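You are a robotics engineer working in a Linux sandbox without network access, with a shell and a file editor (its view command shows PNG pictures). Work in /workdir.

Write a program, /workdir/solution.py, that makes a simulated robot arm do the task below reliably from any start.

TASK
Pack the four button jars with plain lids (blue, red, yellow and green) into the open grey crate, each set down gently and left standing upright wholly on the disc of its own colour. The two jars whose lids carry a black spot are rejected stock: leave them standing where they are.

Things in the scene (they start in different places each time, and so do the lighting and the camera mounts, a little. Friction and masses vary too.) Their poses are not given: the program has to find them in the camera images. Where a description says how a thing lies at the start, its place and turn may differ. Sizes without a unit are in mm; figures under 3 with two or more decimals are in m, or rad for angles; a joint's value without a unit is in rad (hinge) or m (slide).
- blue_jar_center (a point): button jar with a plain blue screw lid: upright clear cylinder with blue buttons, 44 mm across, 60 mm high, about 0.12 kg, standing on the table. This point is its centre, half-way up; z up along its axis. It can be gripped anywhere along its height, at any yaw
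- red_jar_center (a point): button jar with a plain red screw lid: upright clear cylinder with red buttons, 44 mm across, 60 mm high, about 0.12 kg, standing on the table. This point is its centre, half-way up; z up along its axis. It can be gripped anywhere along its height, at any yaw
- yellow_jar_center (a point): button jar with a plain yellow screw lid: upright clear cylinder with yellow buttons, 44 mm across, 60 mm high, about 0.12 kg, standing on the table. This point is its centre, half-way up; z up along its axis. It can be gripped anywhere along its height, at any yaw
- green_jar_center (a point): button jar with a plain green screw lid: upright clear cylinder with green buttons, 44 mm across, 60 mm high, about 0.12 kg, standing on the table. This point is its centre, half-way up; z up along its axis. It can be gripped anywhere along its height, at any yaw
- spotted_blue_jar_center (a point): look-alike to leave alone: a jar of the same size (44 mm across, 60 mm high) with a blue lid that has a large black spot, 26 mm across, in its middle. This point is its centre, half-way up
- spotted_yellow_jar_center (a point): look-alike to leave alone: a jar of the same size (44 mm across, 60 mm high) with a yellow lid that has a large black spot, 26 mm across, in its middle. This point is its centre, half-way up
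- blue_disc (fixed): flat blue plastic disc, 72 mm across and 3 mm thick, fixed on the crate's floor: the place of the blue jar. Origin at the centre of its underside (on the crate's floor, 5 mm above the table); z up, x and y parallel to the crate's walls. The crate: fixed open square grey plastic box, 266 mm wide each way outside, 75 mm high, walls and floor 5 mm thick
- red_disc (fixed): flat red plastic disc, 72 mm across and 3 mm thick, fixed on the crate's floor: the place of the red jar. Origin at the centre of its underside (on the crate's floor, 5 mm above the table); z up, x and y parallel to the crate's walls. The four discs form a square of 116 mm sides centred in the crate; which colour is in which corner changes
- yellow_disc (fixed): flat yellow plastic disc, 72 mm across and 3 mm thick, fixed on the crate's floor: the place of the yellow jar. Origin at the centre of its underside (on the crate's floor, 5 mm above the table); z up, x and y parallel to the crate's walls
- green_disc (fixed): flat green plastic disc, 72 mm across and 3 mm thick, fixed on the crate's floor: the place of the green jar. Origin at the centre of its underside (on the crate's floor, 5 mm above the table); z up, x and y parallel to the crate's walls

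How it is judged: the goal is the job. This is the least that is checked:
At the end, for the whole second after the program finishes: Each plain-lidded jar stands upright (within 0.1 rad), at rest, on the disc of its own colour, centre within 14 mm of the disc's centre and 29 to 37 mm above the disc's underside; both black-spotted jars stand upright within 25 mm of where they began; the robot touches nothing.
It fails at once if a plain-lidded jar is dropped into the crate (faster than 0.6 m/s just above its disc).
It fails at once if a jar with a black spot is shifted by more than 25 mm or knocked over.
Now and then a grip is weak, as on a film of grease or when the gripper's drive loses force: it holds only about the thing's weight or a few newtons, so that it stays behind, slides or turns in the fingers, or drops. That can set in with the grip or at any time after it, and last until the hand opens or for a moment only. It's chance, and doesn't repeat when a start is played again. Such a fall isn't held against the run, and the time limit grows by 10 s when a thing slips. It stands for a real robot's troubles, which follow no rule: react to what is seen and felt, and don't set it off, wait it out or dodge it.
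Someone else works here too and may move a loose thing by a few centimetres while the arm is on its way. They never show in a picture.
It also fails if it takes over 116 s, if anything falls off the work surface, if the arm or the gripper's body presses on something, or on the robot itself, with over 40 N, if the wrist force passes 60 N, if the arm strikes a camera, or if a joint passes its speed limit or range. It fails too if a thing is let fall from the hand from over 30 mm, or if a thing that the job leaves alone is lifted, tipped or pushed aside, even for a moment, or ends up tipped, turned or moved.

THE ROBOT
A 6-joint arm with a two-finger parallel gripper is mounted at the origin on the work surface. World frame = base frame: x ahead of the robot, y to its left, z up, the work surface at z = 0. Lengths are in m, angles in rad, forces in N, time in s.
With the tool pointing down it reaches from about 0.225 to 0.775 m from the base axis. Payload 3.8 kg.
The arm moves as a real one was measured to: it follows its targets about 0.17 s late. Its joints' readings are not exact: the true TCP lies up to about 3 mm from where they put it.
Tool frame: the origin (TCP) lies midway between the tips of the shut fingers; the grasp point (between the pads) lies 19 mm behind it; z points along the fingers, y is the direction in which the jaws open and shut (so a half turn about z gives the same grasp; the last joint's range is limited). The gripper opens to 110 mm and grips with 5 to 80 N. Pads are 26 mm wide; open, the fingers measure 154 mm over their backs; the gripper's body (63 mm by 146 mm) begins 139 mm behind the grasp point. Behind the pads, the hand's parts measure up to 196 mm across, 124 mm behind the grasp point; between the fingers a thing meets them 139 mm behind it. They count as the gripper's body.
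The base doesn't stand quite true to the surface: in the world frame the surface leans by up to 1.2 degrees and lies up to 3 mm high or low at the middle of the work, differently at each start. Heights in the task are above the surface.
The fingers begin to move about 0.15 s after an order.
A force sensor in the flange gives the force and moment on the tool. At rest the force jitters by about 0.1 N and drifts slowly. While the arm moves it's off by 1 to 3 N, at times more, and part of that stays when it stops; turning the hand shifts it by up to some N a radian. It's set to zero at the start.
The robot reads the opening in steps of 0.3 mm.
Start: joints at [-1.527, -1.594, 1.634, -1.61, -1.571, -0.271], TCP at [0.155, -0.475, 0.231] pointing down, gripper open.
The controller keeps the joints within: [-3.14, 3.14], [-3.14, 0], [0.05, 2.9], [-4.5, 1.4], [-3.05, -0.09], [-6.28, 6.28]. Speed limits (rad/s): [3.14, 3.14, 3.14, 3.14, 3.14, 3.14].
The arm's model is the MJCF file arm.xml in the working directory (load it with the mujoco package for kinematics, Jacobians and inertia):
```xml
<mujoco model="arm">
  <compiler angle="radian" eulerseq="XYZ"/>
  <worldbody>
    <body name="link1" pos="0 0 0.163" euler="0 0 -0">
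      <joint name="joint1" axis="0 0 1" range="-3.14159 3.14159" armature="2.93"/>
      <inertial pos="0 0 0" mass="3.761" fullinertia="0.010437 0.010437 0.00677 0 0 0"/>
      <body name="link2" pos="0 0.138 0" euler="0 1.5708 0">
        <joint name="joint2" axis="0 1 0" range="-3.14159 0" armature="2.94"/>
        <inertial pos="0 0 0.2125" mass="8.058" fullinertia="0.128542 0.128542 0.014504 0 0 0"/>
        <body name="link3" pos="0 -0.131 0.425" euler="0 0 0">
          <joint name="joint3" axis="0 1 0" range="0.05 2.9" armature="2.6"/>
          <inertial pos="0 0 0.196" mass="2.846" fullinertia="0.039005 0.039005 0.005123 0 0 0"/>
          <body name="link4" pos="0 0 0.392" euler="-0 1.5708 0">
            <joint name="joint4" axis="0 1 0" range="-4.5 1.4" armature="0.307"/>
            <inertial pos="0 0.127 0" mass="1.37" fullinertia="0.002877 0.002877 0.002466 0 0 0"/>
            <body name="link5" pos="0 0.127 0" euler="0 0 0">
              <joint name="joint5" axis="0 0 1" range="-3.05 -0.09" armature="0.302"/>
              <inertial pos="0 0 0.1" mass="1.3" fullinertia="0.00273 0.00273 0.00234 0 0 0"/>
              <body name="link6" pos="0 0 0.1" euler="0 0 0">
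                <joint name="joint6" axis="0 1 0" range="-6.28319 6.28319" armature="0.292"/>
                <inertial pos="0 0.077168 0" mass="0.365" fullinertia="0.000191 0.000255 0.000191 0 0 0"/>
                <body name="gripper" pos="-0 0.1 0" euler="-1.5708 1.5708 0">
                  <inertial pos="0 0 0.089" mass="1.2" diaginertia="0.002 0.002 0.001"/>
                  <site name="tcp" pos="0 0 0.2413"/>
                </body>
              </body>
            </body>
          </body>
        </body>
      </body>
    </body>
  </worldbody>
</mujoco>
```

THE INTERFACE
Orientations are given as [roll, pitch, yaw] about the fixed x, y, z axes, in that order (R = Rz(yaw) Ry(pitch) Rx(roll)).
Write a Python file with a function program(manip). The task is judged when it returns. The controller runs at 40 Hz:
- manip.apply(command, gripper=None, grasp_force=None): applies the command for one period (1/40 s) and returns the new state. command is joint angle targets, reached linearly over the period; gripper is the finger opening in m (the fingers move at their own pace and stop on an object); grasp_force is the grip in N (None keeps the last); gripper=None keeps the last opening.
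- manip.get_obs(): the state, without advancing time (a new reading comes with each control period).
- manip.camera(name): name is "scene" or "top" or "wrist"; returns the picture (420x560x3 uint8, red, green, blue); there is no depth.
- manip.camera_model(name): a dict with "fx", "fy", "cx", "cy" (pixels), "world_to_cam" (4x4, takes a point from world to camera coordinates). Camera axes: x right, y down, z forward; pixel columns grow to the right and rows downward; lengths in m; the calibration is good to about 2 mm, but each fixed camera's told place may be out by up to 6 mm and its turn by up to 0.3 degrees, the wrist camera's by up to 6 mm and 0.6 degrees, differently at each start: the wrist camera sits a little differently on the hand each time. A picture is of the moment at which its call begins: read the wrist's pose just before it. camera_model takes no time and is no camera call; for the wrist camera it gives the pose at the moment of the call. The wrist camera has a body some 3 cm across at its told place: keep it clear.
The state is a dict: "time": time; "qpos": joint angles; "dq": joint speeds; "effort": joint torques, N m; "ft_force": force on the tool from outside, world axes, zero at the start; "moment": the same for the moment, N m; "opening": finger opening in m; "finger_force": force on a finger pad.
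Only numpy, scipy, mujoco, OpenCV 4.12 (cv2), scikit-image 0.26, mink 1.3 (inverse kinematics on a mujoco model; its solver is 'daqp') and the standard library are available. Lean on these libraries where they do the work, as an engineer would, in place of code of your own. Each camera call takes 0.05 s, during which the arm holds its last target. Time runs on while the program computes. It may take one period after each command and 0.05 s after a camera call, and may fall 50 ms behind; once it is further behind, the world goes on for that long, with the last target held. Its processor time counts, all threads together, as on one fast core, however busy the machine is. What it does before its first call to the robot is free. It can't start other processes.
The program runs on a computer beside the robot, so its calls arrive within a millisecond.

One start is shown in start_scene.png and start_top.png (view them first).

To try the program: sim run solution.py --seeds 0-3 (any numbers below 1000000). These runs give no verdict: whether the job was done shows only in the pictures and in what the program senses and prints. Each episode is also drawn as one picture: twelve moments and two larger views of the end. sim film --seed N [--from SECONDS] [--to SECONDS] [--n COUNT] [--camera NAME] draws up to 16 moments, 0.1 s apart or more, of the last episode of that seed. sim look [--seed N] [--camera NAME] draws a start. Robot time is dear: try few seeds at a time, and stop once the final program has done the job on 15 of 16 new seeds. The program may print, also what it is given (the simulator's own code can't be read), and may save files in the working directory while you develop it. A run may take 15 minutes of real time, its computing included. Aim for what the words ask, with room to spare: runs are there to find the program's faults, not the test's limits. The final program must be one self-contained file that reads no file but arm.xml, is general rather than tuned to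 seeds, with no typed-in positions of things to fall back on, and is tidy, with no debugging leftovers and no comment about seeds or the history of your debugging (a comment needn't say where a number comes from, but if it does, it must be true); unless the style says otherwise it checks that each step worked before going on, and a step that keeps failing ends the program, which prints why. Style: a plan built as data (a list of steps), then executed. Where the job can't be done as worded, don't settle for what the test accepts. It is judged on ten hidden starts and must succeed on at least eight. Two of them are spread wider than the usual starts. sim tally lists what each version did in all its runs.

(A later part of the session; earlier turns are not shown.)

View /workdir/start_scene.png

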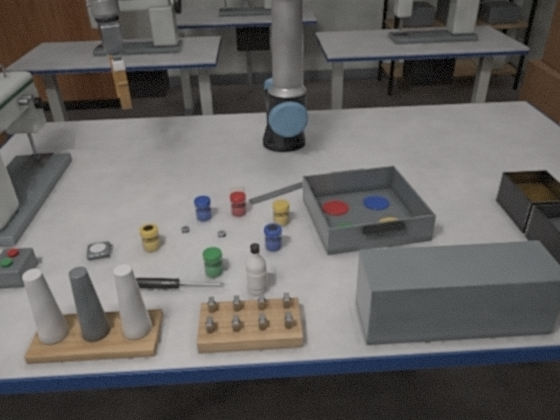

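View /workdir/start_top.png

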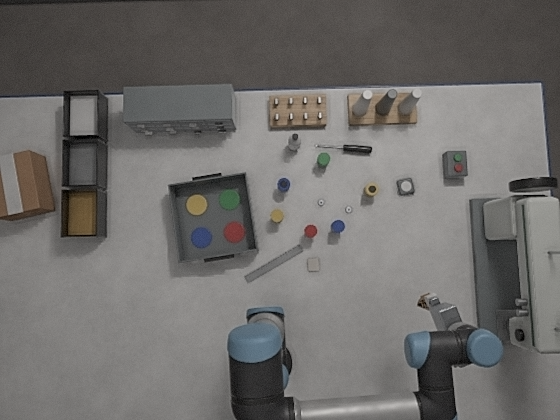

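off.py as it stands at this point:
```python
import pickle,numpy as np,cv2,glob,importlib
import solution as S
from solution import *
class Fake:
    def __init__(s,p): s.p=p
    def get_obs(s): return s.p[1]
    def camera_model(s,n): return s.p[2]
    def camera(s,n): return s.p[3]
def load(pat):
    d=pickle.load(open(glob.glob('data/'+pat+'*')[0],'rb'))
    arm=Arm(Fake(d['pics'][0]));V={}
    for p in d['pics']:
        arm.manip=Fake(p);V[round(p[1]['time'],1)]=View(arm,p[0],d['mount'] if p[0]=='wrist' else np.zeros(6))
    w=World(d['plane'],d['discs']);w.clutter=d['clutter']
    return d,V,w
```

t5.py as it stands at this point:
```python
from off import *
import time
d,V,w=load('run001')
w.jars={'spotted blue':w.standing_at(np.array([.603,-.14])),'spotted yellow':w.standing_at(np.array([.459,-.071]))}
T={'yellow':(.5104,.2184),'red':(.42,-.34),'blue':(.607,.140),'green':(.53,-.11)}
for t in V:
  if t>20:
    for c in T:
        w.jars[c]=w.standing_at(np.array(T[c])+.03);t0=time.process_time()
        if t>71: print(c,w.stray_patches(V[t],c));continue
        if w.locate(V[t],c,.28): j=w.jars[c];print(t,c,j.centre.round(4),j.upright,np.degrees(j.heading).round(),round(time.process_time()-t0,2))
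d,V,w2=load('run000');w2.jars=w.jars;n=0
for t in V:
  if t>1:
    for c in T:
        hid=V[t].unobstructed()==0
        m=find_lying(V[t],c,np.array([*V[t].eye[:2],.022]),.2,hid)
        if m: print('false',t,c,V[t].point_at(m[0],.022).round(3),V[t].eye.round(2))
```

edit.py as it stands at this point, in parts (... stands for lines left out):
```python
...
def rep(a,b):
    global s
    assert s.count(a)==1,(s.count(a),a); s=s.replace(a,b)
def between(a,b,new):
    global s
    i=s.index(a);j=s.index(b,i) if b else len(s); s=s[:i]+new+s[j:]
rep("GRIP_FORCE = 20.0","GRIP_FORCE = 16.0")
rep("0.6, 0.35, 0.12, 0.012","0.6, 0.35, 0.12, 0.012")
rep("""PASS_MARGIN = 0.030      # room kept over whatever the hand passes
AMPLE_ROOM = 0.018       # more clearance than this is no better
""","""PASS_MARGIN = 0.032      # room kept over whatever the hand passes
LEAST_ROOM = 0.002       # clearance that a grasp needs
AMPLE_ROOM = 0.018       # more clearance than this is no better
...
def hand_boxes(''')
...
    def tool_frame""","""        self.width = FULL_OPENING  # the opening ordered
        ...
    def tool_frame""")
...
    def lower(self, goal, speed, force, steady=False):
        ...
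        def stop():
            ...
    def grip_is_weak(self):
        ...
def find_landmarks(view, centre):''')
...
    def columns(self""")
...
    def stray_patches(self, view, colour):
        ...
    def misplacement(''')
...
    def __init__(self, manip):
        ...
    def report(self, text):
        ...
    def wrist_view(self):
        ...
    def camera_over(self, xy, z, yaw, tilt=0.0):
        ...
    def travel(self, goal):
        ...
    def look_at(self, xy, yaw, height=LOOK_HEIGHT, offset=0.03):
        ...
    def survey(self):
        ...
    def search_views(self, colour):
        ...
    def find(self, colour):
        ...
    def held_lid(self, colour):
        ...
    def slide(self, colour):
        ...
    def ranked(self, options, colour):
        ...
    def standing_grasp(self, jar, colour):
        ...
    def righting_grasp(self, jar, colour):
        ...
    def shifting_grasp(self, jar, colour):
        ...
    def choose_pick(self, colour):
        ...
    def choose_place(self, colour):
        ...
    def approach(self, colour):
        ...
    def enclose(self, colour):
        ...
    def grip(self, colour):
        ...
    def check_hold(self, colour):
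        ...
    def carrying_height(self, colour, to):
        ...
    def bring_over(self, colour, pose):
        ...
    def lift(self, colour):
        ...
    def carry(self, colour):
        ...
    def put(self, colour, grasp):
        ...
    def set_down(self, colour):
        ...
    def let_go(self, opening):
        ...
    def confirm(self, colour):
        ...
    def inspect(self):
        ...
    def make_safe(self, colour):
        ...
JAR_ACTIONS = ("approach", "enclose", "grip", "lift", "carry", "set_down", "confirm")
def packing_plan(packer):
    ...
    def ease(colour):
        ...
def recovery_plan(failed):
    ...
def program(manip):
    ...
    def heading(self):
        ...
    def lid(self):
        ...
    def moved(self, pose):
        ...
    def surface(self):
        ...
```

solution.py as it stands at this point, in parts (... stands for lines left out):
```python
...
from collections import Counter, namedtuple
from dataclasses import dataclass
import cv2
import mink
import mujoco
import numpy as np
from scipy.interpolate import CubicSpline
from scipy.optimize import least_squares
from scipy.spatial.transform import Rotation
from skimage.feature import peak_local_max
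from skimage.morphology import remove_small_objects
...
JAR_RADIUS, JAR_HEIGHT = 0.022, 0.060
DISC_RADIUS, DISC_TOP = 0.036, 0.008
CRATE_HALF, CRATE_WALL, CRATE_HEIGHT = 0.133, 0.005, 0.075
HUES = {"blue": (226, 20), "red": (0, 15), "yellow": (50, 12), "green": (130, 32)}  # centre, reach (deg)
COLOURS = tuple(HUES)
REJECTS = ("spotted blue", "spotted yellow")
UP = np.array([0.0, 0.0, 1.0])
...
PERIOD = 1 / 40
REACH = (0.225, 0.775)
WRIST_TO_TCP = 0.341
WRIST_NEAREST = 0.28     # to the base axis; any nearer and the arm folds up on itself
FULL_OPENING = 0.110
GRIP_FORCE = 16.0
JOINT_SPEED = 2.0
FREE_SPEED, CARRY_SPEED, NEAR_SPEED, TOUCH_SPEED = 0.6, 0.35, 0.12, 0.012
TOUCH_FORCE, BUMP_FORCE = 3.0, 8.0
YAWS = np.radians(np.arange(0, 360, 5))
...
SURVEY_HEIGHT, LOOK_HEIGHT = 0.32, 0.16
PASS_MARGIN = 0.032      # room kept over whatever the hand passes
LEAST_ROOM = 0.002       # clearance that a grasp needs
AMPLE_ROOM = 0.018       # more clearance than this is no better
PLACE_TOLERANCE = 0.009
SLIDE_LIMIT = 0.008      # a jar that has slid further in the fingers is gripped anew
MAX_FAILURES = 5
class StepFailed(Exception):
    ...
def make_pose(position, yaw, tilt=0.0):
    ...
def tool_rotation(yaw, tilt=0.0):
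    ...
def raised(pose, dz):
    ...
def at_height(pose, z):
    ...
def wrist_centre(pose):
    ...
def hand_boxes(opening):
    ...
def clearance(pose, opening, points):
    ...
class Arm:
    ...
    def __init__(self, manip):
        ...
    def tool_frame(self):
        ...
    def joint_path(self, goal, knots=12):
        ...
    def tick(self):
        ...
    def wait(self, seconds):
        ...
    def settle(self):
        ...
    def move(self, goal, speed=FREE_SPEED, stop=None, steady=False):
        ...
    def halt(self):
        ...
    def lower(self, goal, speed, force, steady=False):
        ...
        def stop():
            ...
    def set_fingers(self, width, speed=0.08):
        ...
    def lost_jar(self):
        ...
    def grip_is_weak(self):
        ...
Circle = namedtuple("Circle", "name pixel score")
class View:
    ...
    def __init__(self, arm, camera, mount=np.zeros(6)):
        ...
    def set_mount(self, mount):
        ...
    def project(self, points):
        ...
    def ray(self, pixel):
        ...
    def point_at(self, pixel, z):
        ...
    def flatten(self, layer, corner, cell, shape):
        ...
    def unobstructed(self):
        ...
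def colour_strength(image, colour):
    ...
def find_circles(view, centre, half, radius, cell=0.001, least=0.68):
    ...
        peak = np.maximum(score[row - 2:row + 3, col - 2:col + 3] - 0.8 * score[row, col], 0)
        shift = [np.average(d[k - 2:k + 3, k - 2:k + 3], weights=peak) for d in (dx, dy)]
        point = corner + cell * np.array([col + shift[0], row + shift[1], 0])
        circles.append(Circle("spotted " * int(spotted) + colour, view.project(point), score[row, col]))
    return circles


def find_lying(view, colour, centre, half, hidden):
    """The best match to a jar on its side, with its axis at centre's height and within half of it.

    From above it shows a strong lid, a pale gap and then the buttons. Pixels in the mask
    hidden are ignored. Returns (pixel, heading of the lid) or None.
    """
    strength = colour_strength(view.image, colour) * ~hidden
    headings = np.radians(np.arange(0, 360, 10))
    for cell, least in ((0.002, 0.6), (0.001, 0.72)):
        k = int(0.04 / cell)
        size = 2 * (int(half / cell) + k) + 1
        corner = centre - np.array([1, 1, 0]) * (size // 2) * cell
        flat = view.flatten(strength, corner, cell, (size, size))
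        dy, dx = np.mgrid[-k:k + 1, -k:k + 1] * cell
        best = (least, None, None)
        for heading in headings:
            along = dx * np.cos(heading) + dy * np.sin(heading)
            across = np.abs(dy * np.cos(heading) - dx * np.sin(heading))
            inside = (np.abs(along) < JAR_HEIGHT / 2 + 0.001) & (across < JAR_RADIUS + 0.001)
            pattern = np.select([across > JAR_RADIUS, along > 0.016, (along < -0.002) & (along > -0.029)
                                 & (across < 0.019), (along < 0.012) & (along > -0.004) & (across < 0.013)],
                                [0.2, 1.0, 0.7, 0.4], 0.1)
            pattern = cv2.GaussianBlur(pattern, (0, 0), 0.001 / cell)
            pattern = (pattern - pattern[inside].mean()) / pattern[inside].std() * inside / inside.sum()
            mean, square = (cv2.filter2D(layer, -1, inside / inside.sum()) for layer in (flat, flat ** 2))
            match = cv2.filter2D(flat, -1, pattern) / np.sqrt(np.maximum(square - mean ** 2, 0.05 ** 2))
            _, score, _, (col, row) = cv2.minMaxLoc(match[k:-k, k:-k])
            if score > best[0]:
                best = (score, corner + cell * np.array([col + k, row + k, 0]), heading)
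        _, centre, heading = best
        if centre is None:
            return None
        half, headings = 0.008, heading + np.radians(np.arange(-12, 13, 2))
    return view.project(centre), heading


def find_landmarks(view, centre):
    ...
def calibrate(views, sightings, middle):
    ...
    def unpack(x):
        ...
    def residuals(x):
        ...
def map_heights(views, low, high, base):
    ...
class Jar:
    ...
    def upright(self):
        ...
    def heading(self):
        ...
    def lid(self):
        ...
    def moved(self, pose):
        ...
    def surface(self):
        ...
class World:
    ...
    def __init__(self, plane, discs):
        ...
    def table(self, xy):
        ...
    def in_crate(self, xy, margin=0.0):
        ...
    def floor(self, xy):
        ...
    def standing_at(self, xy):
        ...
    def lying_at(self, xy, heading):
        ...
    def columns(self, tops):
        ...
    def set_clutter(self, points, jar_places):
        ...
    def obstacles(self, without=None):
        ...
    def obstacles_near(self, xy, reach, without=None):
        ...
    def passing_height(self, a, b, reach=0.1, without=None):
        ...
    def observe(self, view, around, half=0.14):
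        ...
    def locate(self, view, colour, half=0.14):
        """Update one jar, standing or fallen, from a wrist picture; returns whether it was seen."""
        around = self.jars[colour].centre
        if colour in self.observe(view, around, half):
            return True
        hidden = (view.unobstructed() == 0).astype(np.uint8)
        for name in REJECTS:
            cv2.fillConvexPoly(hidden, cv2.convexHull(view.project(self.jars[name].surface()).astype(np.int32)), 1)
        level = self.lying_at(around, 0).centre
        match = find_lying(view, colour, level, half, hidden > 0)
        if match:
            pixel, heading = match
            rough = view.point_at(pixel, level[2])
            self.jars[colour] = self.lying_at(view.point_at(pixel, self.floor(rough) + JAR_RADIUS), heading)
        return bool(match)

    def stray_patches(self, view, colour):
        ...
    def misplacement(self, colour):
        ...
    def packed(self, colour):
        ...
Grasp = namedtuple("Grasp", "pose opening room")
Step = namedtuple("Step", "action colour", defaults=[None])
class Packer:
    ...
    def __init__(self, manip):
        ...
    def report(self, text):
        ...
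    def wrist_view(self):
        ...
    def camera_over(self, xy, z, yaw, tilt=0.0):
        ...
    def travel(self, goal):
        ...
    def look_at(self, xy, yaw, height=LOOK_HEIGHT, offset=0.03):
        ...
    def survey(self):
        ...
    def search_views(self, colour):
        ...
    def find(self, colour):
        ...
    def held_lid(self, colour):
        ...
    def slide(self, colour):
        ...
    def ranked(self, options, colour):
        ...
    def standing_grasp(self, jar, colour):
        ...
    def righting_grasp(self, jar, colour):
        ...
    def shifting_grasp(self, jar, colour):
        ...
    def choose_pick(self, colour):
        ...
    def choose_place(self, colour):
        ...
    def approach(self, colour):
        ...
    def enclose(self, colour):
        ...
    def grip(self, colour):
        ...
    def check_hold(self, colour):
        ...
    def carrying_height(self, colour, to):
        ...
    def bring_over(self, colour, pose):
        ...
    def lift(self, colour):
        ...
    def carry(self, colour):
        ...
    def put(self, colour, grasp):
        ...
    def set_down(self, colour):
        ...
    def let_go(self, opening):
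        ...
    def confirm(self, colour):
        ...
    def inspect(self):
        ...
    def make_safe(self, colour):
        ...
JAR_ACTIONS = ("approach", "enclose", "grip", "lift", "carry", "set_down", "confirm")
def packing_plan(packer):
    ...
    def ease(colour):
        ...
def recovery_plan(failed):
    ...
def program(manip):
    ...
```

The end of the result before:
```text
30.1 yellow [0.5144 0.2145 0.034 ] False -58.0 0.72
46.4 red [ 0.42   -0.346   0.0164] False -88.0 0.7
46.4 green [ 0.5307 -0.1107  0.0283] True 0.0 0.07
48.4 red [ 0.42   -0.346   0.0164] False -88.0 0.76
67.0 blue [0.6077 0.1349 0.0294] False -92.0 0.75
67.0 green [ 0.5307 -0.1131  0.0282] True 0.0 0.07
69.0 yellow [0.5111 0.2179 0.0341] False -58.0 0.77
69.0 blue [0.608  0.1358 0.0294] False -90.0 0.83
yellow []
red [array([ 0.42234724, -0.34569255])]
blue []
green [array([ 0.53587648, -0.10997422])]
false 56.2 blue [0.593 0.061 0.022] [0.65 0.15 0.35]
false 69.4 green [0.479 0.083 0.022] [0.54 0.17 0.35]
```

```bash
cd /workdir; cat > t6.py <<'E'
from off import *
src=open('solution.py').read().replace("        _, centre, heading = best\n","        _, centre, heading = best;print('   ',cell,best)\n").replace("((0.002, 0.6), (0.001, 0.72))","((0.002, 0.3), (0.001, 0.3))")
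g={};exec(src,g)
d,V,w=load('run001')
for t,c,p in((28.1,'yellow',(.51,.218,.034)),(30.1,'yellow',(.51,.218,.034)),(69.0,'yellow',(.51,.218,.034)),(46.4,'red',(.42,-.34,.0165)),(67.0,'blue',(.6,.14,.03)),(28.1,'blue',(.6,.14,.03)),(28.1,'red',(.6,.14,.03)),(28.1,'green',(.6,.14,.03)),(46.4,'blue',(.5,-.2,.02)),(48.4,'blue',(.5,-.2,.02))):
    print(t,c);g['find_lying'](V[t],c,np.array(p),.14,V[t].unobstructed()==0)
E
python t6.py
```

```text
28.1 yellow
    0.002 (0.6922647953033447, array([0.54 , 0.17 , 0.034]), np.float64(2.0943951023931953))
    0.001 (0.7076547145843506, array([0.542, 0.171, 0.034]), np.float64(2.129301687433082))
30.1 yellow
    0.002 (0.6931669116020203, array([0.54 , 0.17 , 0.034]), np.float64(2.0943951023931953))
    0.001 (0.7101393938064575, array([0.542, 0.172, 0.034]), np.float64(2.129301687433082))
69.0 yellow
    0.002 (0.726035475730896, array([0.512, 0.218, 0.034]), np.float64(5.235987755982989))
    0.001 (0.7471503019332886, array([0.511, 0.218, 0.034]), np.float64(5.270894341022875))
46.4 red
    0.002 (0.9109894633293152, array([ 0.42  , -0.346 ,  0.0165]), np.float64(4.71238898038469))
    0.001 (0.9410481452941895, array([ 0.42  , -0.346 ,  0.0165]), np.float64(4.747295565424576))
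67.0 blue
    0.002 (0.889093816280365, array([0.608, 0.136, 0.03 ]), np.float64(4.71238898038469))
    0.001 (0.9227485060691833, array([0.608, 0.135, 0.03 ]), np.float64(4.6774823953448035))
28.1 blue
    0.002 (0.6757844090461731, array([0.65 , 0.078, 0.03 ]), np.float64(2.9670597283903604))
    0.001 (0.692348062992096, array([0.65 , 0.075, 0.03 ]), np.float64(2.897246558310587))
28.1 red
    0.002 (0.6730011105537415, array([0.59 , 0.236, 0.03 ]), np.float64(5.410520681182422))
    0.001 (0.6838541030883789, array([0.59 , 0.236, 0.03 ]), np.float64(5.410520681182422))
28.1 green
    0.002 (0.6676300764083862, array([0.524, 0.148, 0.03 ]), np.float64(4.014257279586958))
    0.001 (0.6812955141067505, array([0.521, 0.15 , 0.03 ]), np.float64(4.084070449666731))
46.4 blue
    0.002 (0.657901406288147, array([ 0.528, -0.202,  0.02 ]), np.float64(5.759586531581287))
    0.001 (0.6743295192718506, array([ 0.53 , -0.199,  0.02 ]), np.float64(5.724679946541401))
48.4 blue
    0.002 (0.6607790589332581, array([ 0.544, -0.188,  0.02 ]), np.float64(5.410520681182422))
    0.001 (0.678030788898468, array([ 0.548, -0.184,  0.02 ]), np.float64(5.270894341022875))
```

```bash
cd /workdir; cat > edit2.py <<'E'
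exec(open('edit.py').read().split("rep(\"GRIP_FORCE")[0])
between("            inside = (np.abs(along)","            _, score, _, (col",'''            inside = (np.abs(along) < JAR_HEIGHT / 2 - 0.001) & (across < JAR_RADIUS - 0.001)
            buttons = inside & (along < -0.002) & (across < 0.019)
            heap = (along > -0.003) & (along < 0.012) & (across < 0.013)
            pattern = np.select([along > 0.016, buttons, heap, along < -0.002], [1.0, 0.7, 0.4, 0.4], 0.1)
            pattern = cv2.GaussianBlur(pattern, (0, 0), 0.001 / cell)
            pattern = (pattern - pattern[inside].mean()) / pattern[inside].std() * inside / inside.sum()
            mean, square = (cv2.filter2D(layer, -1, inside / inside.sum()) for layer in (flat, flat ** 2))
            match = cv2.filter2D(flat, -1, pattern) / np.sqrt(np.maximum(square - mean ** 2, 0.05 ** 2))
            match *= cv2.filter2D(flat, -1, buttons / buttons.sum()) > 0.85 * mean
''')
open('solution.py','w').write(s)
E
python edit2.py; python t6.py; python t5.py
```

```text
28.1 yellow
    0.002 (0.8561122417449951, array([0.514, 0.214, 0.034]), np.float64(5.235987755982989))
    0.001 (0.8879130482673645, array([0.515, 0.214, 0.034]), np.float64(5.305800926062762))
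30.1 yellow
    0.002 (0.8744760155677795, array([0.514, 0.216, 0.034]), np.float64(5.235987755982989))
    0.001 (0.9142523407936096, array([0.514, 0.215, 0.034]), np.float64(5.305800926062762))
69.0 yellow
    0.002 (0.7454169988632202, array([0.512, 0.218, 0.034]), np.float64(5.235987755982989))
    0.001 (0.767533540725708, array([0.512, 0.218, 0.034]), np.float64(5.270894341022875))
46.4 red
    0.002 (0.8988109827041626, array([ 0.42  , -0.346 ,  0.0165]), np.float64(4.71238898038469))
    0.001 (0.9373664855957031, array([ 0.419 , -0.346 ,  0.0165]), np.float64(4.71238898038469))
67.0 blue
    0.002 (0.8633913993835449, array([0.608, 0.136, 0.03 ]), np.float64(4.71238898038469))
    0.001 (0.9034503698348999, array([0.608, 0.135, 0.03 ]), np.float64(4.71238898038469))
28.1 blue
    0.002 (0.4477238059043884, array([0.588, 0.03 , 0.03 ]), np.float64(1.3962634015954636))
    0.001 (0.46105852723121643, array([0.596, 0.029, 0.03 ]), np.float64(1.5707963267948966))
28.1 red
    0.002 (0.3, None, None)
28.1 green
    0.002 (0.3, None, None)
46.4 blue
    0.002 (0.34760504961013794, array([ 0.574, -0.17 ,  0.02 ]), np.float64(4.886921905584122))
    0.001 (0.3589669466018677, array([ 0.571, -0.17 ,  0.02 ]), np.float64(4.817108735504349))
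48.4 blue
    0.002 (0.3, None, None)
28.1 yellow [0.5146 0.2144 0.034 ] False -56.0 1.13
30.1 yellow [0.5144 0.2145 0.034 ] False -56.0 0.94
46.4 red [ 0.4189 -0.346   0.0164] False -90.0 0.97
46.4 green [ 0.5307 -0.1107  0.0283] True 0.0 0.06
48.4 red [ 0.42   -0.346   0.0164] False -88.0 1.0
67.0 blue [0.6077 0.1359 0.0294] False -90.0 0.91
67.0 green [ 0.5307 -0.1131  0.0282] True 0.0 0.06
69.0 yellow [0.5121 0.2179 0.0341] False -58.0 0.92
69.0 blue [0.608  0.1358 0.0294] False -90.0 0.88
yellow []
red [array([ 0.42234724, -0.34569255])]
blue []
green [array([ 0.53587648, -0.10997422])]
false 35.9 red [0.611 0.18  0.022] [0.67 0.26 0.36]
false 56.2 blue [0.591 0.064 0.022] [0.65 0.15 0.35]
false 69.4 green [0.478 0.085 0.022] [0.54 0.17 0.35]
```

```bash
cd /workdir; cat solution.py wrap.py > dev.py; sim run dev.py --seeds 1-4
```

```text
seed 1: ran (69.62 s, 1.57 s of it while the program computed)
  peaks (forces smoothed over 0.04 s; joint_speed as a share of its limit): {'wrist_N': 11.39, 'joint_speed': 0.59}
  printed:
      16.0 s  red: gripping with 38 mm of room
      24.1 s  red: touched down at -1.0 mm
      25.6 s  red: standing 0.6 mm from the disc's centre
      29.2 s  green: gripping with 37 mm of room
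      38.9 s  green: touched down at -2.5 mm
      40.5 s  green: standing 0.6 mm from the disc's centre
      44.1 s  blue: gripping with 30 mm of room
      52.7 s  blue: touched down at -1.4 mm
      54.3 s  blue: standing 0.3 mm from the disc's centre
      57.2 s  yellow: gripping with 21 mm of room
      65.7 s  yellow: touched down at -1.3 mm
      67.2 s  yellow: standing 0.3 mm from the disc's centre
      68.3 s  done: all four jars stand on their discs
    data/run003_1621.pkl [-2.2  1.3  1.6 -3.8 -4.4 11.4] [-0.0136  0.0018  0.0029]
seed 2: ran (69.8 s, 2.23 s of it while the program computed)
  peaks (forces smoothed over 0.04 s; joint_speed as a share of its limit): {'wrist_N': 10.68, 'joint_speed': 0.61}; upsets: ['blue_jar was moved 19 mm at 14.8 s']
  printed:
      15.8 s  yellow: gripping with 19 mm of room
      24.9 s  yellow: touched down at -1.6 mm
      26.5 s  yellow: standing 1.0 mm from the disc's centre
      30.1 s  red: gripping with 12 mm of room
      39.2 s  red: touched down at -1.6 mm
      40.8 s  red: standing 0.9 mm from the disc's centre
      43.9 s  blue: gripping with 19 mm of room
      52.0 s  blue: touched down at +0.1 mm
      53.5 s  blue: standing 0.7 mm from the disc's centre
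      56.9 s  green: gripping with 4 mm of room
      65.8 s  green: touched down at -1.8 mm
      67.3 s  green: standing 1.4 mm from the disc's centre
      68.4 s  done: all four jars stand on their discs
    data/run002_2323.pkl [ 1.3  2.9  3.1 -2.2  2.2 20.6] [ 0.0101  0.0164 -0.0098]
seed 3: ran (78.34 s, 3.84 s of it while the program computed)
  peaks (forces smoothed over 0.04 s; joint_speed as a share of its limit): {'wrist_N': 8.69, 'joint_speed': 0.58}; upsets: ['blue_jar was moved 25 mm at 14.8 s']
  printed:
      17.5 s  green: gripping with 14 mm of room
      26.8 s  green: touched down at -2.7 mm
      28.3 s  green: standing 1.2 mm from the disc's centre
      32.4 s  yellow: gripping with 14 mm of room
      41.0 s  yellow: touched down at -1.7 mm
      42.7 s  yellow: standing 1.2 mm from the disc's centre
      46.6 s  red: gripping with 11 mm of room
      57.0 s  red: touched down at -4.4 mm
      58.6 s  red: standing 1.1 mm from the disc's centre
      63.5 s  blue: gripping with 21 mm of room
      73.7 s  blue: touched down at -3.6 mm
      75.3 s  blue: standing 2.9 mm from the disc's centre
      76.9 s  done: all four jars stand on their discs
    data/run004_4503.pkl [-0.6 -0.5 -0.4 -3.  -0.9 12.8] [ 0.0209  0.0126 -0.0155]
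seed 4: ran (80.18 s, 2.33 s of it while the program computed)
  peaks (forces smoothed over 0.04 s; joint_speed as a share of its limit): {'wrist_N': 10.93, 'joint_speed': 0.58}
  printed:
      17.1 s  red: gripping with 20 mm of room
      25.8 s  red: touched down at -3.0 mm
      27.4 s  red: standing 1.0 mm from the disc's centre
      32.4 s  blue: gripping with 17 mm of room
      43.3 s  blue: touched down at -3.3 mm
      44.8 s  blue: standing 2.0 mm from the disc's centre
      50.3 s  yellow: gripping with 16 mm of room
      61.8 s  yellow: touched down at -3.6 mm
      63.3 s  yellow: standing 1.9 mm from the disc's centre
      67.4 s  green: gripping with 15 mm of room
      76.1 s  green: touched down at -1.9 mm
      77.8 s  green: standing 1.0 mm from the disc's centre
      78.8 s  done: all four jars stand on their discs
    data/run005_7271.pkl [ 0.6 -1.1  5.3  0.6 -1.1  9.4] [-0.0266  0.0005  0.0134]
seed 1 drawn, picture: /workdir/pics/film_9_1.png
seed 2 drawn, picture: /workdir/pics/film_9_2.png
seed 3 drawn, picture: /workdir/pics/film_9_3.png
seed 4 drawn, picture: /workdir/pics/film_9_4.png
4 run
```

```bash
cd /workdir; cat > t7.py <<'E'
from off import *
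import sys
ims=[]
for r in sys.argv[1:]:
    d,V,w=load(r);top=V[0.0]
    f=(top.flatten(top.image,(.25,-.55,.03),.001,(650,900))[...,::-1]*255).astype(np.uint8).copy()
    P=w.clutter[np.argsort(w.clutter[:,2])];h=P[:,2]-w.table(P)
    col=cv2.applyColorMap(np.clip(h/.13*255,0,255).astype(np.uint8)[:,None],cv2.COLORMAP_TURBO)[:,0]
    for p,c in zip(P,col):cv2.circle(f,(int((p[0]-.25)*1000),int((p[1]+.55)*1000)),1,c.tolist(),-1)
    ims.append(f.transpose(1,0,2)[::-1,::-1])
cv2.imwrite('m.png',np.vstack([np.hstack(ims[i:i+2]) for i in range(0,len(ims),2)]))
E
python t7.py run002 run003 run004 run005
```

View /workdir/m.png

```text
Traceback (most recent call last):
  File "/workdir/t7.py", line 5, in <module>
    d,V,w=load(r);top=V[0.0]
                      ~^^^^^
KeyError: 0.0
```

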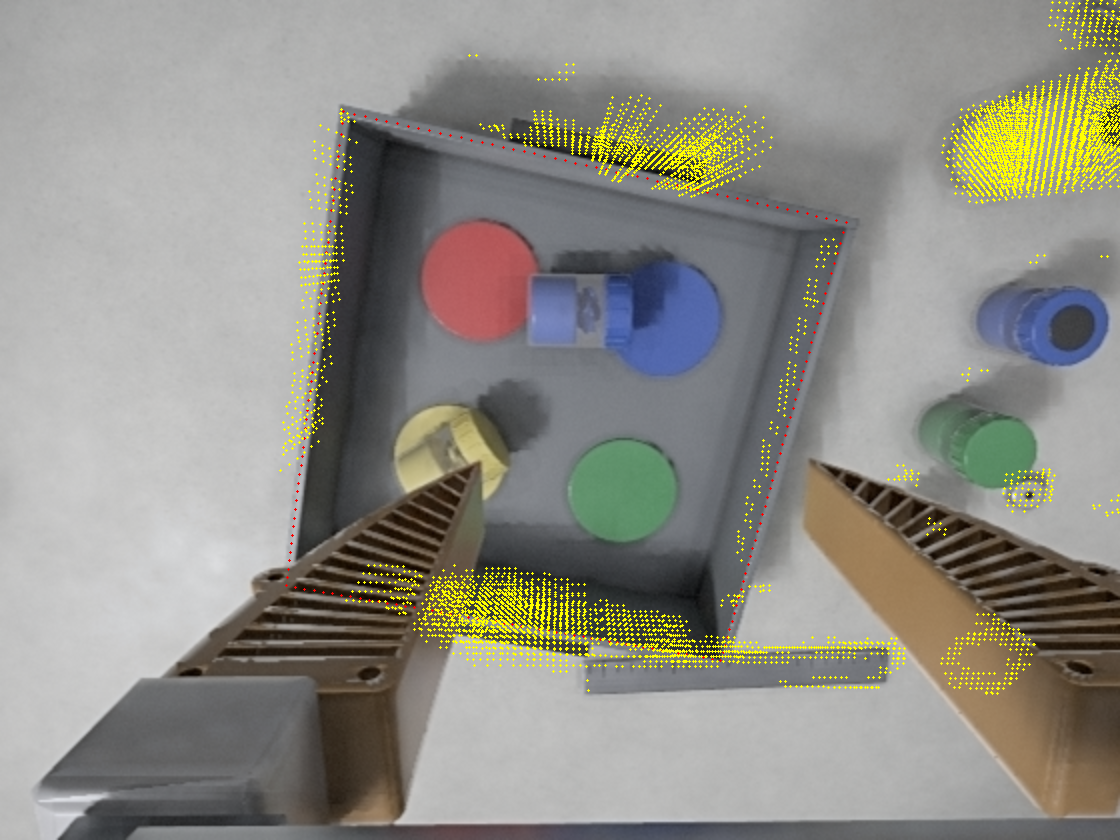

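```bash
cd /workdir; sed -i 's/V\[0.0\]/V[min(V)]/' t7.py; python t7.py run002 run003 run004 run005
```

View /workdir/m.png

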